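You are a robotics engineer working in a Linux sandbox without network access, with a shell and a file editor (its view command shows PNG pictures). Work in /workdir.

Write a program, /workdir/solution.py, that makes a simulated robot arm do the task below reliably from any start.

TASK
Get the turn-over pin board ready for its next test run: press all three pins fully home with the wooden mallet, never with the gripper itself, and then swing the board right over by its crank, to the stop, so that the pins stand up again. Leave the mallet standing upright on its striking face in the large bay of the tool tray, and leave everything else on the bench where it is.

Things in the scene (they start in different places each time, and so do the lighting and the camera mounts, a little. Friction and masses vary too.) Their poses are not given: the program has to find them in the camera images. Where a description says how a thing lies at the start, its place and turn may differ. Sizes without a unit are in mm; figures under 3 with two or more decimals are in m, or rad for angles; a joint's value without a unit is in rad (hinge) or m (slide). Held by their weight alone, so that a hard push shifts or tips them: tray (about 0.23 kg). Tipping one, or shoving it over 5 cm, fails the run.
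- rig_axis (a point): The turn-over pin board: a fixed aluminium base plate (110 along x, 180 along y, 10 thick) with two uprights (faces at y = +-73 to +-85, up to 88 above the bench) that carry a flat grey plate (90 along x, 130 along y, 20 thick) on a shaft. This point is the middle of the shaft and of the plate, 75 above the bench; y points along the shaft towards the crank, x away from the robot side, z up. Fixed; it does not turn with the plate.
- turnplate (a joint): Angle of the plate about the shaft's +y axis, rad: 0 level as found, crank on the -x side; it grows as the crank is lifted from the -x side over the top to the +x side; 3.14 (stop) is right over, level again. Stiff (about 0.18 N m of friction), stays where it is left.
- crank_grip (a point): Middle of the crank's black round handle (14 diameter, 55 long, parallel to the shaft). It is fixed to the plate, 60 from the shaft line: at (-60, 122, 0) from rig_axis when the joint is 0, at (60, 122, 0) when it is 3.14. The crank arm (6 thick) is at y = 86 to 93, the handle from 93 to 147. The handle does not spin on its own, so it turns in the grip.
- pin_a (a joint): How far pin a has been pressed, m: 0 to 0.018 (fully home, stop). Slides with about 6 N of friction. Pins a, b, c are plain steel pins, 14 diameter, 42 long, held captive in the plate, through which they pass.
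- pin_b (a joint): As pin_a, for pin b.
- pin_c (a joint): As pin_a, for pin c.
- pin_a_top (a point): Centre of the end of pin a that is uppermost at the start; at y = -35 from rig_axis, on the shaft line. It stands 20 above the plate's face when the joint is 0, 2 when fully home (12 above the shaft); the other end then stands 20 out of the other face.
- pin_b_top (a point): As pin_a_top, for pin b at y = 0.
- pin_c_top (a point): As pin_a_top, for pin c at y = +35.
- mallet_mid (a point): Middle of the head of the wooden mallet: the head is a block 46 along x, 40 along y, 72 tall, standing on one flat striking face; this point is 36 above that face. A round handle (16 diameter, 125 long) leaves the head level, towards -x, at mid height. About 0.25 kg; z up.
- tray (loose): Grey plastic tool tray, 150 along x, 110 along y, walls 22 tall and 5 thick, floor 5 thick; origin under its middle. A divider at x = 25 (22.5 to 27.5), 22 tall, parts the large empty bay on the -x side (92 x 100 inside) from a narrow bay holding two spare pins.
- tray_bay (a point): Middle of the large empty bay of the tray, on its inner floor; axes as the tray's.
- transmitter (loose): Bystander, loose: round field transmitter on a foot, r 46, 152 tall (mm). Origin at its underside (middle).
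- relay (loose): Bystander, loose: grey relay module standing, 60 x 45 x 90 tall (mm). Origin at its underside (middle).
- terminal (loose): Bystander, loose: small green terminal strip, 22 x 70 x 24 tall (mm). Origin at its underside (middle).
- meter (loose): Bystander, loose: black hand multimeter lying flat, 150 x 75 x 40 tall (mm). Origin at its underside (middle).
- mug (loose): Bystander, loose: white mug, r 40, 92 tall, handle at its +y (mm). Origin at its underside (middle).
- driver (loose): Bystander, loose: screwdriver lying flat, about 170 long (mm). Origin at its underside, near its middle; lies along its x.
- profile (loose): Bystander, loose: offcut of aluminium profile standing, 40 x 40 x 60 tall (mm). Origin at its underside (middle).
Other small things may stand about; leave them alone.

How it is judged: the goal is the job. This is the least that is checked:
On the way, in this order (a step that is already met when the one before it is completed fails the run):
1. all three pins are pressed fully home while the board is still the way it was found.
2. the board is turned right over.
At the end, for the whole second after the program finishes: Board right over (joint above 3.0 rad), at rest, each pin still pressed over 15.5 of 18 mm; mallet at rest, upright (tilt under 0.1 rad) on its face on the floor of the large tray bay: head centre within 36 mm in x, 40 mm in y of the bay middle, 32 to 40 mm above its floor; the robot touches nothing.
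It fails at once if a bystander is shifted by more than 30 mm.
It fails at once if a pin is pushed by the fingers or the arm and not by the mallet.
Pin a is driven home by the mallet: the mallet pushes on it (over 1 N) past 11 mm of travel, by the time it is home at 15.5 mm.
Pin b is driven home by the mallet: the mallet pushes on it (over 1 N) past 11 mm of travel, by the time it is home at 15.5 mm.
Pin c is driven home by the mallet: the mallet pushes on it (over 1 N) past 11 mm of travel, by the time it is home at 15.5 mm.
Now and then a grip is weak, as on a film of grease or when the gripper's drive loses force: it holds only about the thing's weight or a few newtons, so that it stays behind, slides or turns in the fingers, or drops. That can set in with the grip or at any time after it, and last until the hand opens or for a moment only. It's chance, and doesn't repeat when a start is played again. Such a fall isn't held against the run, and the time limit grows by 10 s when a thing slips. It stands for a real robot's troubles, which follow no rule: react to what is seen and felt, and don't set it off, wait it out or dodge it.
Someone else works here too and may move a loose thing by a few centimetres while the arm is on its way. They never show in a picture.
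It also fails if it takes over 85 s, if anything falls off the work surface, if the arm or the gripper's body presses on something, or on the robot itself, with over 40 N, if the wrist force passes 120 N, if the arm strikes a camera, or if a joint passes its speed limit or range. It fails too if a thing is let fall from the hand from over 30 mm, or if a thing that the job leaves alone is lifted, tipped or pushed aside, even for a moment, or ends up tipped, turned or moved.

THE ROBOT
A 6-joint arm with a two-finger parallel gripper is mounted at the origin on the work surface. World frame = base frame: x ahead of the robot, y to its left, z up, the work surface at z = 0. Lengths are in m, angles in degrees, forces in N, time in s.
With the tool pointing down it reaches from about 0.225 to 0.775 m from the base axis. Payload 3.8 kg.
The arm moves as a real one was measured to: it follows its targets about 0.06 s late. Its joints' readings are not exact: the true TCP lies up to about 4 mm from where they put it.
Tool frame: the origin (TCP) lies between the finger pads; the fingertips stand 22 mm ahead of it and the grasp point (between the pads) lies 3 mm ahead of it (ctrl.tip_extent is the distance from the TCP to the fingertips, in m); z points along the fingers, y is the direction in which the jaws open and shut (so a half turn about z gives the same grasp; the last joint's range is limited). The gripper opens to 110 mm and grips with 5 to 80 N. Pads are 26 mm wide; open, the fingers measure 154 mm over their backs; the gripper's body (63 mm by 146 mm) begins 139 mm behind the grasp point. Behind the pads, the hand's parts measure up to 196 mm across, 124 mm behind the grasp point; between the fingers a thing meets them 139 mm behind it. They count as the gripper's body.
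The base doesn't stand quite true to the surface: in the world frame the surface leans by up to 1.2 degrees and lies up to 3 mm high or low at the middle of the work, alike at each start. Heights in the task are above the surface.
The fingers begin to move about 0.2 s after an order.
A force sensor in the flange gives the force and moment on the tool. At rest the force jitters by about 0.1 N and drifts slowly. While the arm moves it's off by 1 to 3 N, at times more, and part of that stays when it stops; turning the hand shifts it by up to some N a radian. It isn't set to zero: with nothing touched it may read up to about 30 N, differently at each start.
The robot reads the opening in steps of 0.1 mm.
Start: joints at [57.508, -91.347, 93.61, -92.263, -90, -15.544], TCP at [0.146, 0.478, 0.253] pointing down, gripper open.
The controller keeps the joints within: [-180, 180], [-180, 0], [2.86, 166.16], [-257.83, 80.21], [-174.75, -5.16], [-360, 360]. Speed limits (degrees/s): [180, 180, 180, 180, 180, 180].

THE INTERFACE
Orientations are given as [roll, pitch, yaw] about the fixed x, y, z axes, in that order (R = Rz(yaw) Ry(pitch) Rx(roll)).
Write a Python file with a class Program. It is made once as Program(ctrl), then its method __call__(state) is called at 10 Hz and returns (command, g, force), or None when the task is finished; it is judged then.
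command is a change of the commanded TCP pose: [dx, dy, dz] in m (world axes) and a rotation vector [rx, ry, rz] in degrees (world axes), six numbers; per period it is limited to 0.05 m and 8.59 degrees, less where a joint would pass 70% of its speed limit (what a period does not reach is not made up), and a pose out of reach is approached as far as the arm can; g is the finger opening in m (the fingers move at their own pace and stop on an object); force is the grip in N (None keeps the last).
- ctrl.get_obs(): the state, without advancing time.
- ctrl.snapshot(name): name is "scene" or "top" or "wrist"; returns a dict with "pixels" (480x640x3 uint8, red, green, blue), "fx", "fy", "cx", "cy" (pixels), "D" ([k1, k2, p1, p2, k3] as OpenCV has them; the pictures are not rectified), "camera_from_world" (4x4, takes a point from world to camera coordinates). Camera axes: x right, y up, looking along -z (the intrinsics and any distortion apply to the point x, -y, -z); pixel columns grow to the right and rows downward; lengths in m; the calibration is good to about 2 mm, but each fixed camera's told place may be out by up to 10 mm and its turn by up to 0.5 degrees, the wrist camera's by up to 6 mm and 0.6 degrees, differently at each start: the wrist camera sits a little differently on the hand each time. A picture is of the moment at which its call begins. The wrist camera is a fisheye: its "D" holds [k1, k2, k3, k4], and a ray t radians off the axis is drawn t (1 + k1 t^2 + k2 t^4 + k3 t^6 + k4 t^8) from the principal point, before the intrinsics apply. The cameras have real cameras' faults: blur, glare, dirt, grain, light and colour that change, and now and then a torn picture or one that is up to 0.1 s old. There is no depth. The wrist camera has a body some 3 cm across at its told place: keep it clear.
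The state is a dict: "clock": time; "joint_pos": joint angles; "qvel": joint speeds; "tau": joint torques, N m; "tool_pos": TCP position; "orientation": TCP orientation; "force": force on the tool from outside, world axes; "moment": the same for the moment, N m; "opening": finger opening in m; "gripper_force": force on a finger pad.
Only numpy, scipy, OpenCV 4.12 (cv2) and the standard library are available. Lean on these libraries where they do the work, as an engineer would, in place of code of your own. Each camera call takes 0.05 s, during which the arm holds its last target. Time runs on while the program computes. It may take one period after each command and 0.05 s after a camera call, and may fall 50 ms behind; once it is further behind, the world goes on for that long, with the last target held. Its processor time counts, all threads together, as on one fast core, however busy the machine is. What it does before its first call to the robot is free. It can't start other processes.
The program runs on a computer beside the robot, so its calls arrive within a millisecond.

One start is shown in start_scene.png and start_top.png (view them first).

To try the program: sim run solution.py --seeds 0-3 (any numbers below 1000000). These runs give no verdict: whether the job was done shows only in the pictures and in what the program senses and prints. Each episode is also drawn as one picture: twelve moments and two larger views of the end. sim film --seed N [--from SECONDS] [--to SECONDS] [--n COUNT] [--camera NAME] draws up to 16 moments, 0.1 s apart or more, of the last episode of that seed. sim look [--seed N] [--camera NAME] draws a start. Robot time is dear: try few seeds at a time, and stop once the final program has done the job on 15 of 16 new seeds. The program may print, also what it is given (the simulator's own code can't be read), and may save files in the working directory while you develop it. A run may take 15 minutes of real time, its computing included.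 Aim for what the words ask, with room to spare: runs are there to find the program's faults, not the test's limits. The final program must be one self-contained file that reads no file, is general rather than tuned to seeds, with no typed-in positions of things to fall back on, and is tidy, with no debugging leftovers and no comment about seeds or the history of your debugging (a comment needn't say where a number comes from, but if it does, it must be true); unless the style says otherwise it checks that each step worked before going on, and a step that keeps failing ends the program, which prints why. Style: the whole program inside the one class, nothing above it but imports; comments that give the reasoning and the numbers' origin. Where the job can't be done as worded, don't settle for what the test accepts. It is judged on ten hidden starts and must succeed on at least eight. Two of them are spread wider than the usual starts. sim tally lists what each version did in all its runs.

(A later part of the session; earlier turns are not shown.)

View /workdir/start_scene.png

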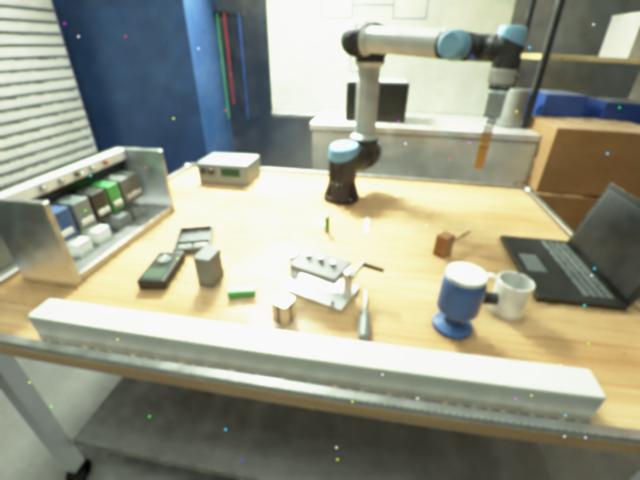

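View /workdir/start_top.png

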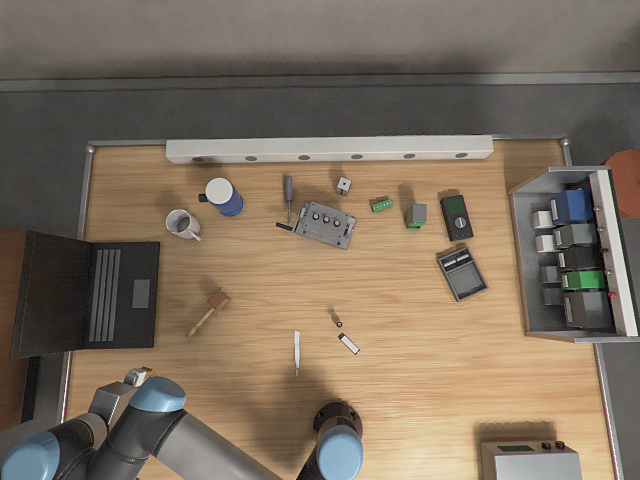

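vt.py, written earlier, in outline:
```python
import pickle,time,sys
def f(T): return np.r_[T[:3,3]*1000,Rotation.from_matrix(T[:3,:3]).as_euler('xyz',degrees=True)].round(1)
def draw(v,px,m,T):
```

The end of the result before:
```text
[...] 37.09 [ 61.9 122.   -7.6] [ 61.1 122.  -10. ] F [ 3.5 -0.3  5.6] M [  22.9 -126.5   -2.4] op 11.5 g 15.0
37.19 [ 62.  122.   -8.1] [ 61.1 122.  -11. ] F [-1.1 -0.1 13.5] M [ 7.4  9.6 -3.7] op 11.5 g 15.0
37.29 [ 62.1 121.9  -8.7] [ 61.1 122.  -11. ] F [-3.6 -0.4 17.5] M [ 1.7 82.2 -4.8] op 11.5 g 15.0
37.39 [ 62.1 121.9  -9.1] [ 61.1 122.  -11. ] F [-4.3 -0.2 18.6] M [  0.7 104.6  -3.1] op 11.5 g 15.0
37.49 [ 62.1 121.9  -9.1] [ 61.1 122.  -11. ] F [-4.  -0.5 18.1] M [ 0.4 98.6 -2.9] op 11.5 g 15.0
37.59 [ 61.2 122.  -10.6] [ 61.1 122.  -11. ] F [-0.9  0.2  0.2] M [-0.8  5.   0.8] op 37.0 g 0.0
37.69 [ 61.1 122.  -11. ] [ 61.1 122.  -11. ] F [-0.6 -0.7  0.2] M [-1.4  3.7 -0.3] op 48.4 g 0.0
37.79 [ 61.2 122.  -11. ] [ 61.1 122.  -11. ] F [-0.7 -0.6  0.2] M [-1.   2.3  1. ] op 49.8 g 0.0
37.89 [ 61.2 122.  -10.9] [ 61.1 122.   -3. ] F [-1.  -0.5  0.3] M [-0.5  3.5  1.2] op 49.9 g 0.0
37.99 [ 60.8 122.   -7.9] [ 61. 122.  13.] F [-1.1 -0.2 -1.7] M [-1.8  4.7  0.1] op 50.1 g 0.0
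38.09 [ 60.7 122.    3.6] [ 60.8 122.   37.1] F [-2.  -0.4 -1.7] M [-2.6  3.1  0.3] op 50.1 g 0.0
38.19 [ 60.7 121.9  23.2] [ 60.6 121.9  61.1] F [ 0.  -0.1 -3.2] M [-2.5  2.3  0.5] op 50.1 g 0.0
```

```bash
cd /workdir; cat > t3.py <<'E'
from vt import *
for tag in sys.argv[1:]:
  tr,pics,rig,tray=pickle.load(open(f'data/r{tag}.pk','rb'))
  for t,s,tl,op,me,held in pics:
    if held is None: continue
    p.mount_error=me; v=p.make_view([s]*3,tl,op); v.usable[:445]=1; o=[]
    for sp in ((.003,.003,.003,.01,.05,.02),(.005,.005,.01,.01,.05,.02),(.005,.005,.01,.005,.01,.02)):
        T,q=p.refine([v],p.mallet_model,tl@held,sp); o+=[f(np.linalg.inv(tl@held)@T),round(q,2)]
    print(round(t,1),*o)
E
python3 t3.py 221060 302130
```

```text
8.9 [ 0.3  0.7 -1.   0.  -1.1  0.5] 0.45 [ 0.3  0.7 -1.2 -0.  -1.1  0.5] 0.46 [ 0.3  0.8 -2.3 -0.  -0.3  0.5] 0.46
9.5 [ 0.2  0.7 -0.6  0.  -1.3  0.6] 0.46 [ 0.2  0.7 -0.7  0.  -1.3  0.6] 0.46 [ 0.3  0.7 -2.5 -0.  -0.2  0.6] 0.48
12.3 [-0.8  1.  -3.1  0.3  1.   1. ] 0.56 [-0.7  1.1 -4.6  0.2  1.8  1.1] 0.57 [-1.4  1.  -3.7  0.1  0.1  0.9] 0.61
14.6 [-1.3  0.8 -1.6  0.3 -1.   0.7] 0.53 [-1.4  1.  -3.9  0.1  0.3  0.8] 0.55 [-1.3  0.9 -3.7  0.   0.1  0.8] 0.54
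17.3 [-1.7  0.9 -2.5  0.3 -0.1  0.8] 0.62 [-1.6  0.9 -2.8  0.3  0.   0.8] 0.62 [-1.6  0.9 -2.8  0.1  0.   0.8] 0.62
19.9 [-1.4  0.7 -1.2  0.3 -1.1  0.7] 0.52 [-1.4  0.9 -3.1  0.2 -0.   0.8] 0.54 [-1.5  0.8 -3.5  0.   0.2  0.8] 0.55
22.5 [-0.4  0.8 -2.9  0.3  2.1  0.9] 0.52 [-0.2  0.8 -3.5  0.3  2.2  0.9] 0.54 [-1.1  0.6 -2.6  0.   0.4  0.7] 0.54
23.4 [-0.2  0.8 -2.6  0.4  1.5  0.9] 0.52 [-0.2  0.9 -4.   0.3  2.3  1. ] 0.53 [ 0.3  0.7 -2.1  0.2  0.4  0.8] 0.5
23.4 [-0.1  0.9 -2.8  0.4  1.7  0.9] 0.53 [-0.1  1.  -3.9  0.4  2.3  1. ] 0.53 [-0.7  0.7 -2.8  0.1  0.3  0.7] 0.53
9.6 [ 1.8 -0.7 -3.   0.6 -0.2 -0.2] 0.5 [ 2.4 -0.5 -5.3  0.5  0.3 -0.2] 0.5 [ 2.4 -0.7 -5.1  0.2  0.1 -0.3] 0.5
10.2 [ 0.7  0.4 -0.9 -0.2 -0.1  0.5] 0.43 [  5.6   1.  -15.   -0.1   1.3   0.2] 0.6 [  4.5   0.9 -12.8  -0.1   0.2   0.1] 0.58
14.0 [-0.6 -0.4  1.6  0.3 -1.1 -0.2] 0.56 [-0.7 -0.4  2.2  0.3 -1.2 -0.2] 0.56 [-0.5 -0.4  0.7  0.1 -0.6 -0.2] 0.55
15.8 [-0.4 -0.3  1.2  0.4 -1.2 -0.2] 0.56 [-0.5 -0.3  1.6  0.4 -1.3 -0.2] 0.56 [-0.4 -0.3  0.5  0.1 -0.6 -0.2] 0.54
18.0 [-0.2 -0.2  0.3  0.5 -1.4 -0.1] 0.56 [-0.3 -0.2  0.4  0.5 -1.4 -0.1] 0.55 [-0.9 -0.4  0.   0.1 -0.2 -0.2] 0.52
20.1 [-0.1 -0.2  0.5  0.5 -1.5 -0.2] 0.56 [-0.3 -0.2  0.9  0.5 -1.5 -0.2] 0.56 [-0.3 -0.2 -0.   0.2 -0.6 -0.2] 0.52
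22.5 [ 0.7 -0.6 -1.7  0.2 -1.  -0.1] 0.48 [ 1.7 -0.7 -3.8  0.2 -0.8 -0.3] 0.52 [ 3.  -0.1 -8.3 -0.  -0.2 -0.1] 0.54
23.4 [-0.1 -0.5 -0.4  0.  -1.3 -0. ] 0.52 [-0.1 -0.5 -0.6  0.  -1.2 -0. ] 0.52 [-0.  -0.5 -2.   0.1 -0.2  0. ] 0.51
23.4 [-0.1 -0.4 -0.1  0.1 -1.3  0. ] 0.52 [-0.1 -0.5 -0.4  0.1 -1.3  0. ] 0.52 [-0.  -0.4 -2.   0.1 -0.2  0. ] 0.51
```

```bash
cd /workdir; cat > t4.py <<'E'
from vt import *
tr,pics,rig,tray=pickle.load(open(f'data/r302130.pk','rb')); ims=[]
for t,s,tl,op,me,held in pics:
    if held is None or len(ims)>3: continue
    p.mount_error=me; v=p.make_view([s]*3,tl,op); v.usable[:445]=1
    T,q=p.refine([v],p.mallet_model,tl@held@p.pose((.002,0,-.006)),(.005,.005,.01,.01,.05,.02)); print(t,f(np.linalg.inv(tl@held)@T),q)
    ims.append(cv2.resize(draw(v,s['pixels'],p.mallet_model,T)[:400,280:440],None,fx=3,fy=3,interpolation=cv2.INTER_CUBIC))
cv2.imwrite('m.png',np.hstack(ims))
E
python3 t4.py
```

View /workdir/m.png

```text
9.5667 [  3.6   0.8 -12.7  -0.1   2.6   0.4] 0.5675699919930153
10.2167 [  3.5   0.7 -11.2  -0.2  -0.3   0. ] 0.565926509164391
13.9667 [ 2.3  1.  -9.6 -0.3  1.   0.2] 0.6220389886811806
15.8167 [ 2.4  1.1 -9.5 -0.3  0.8  0.3] 0.6309844671408512
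```

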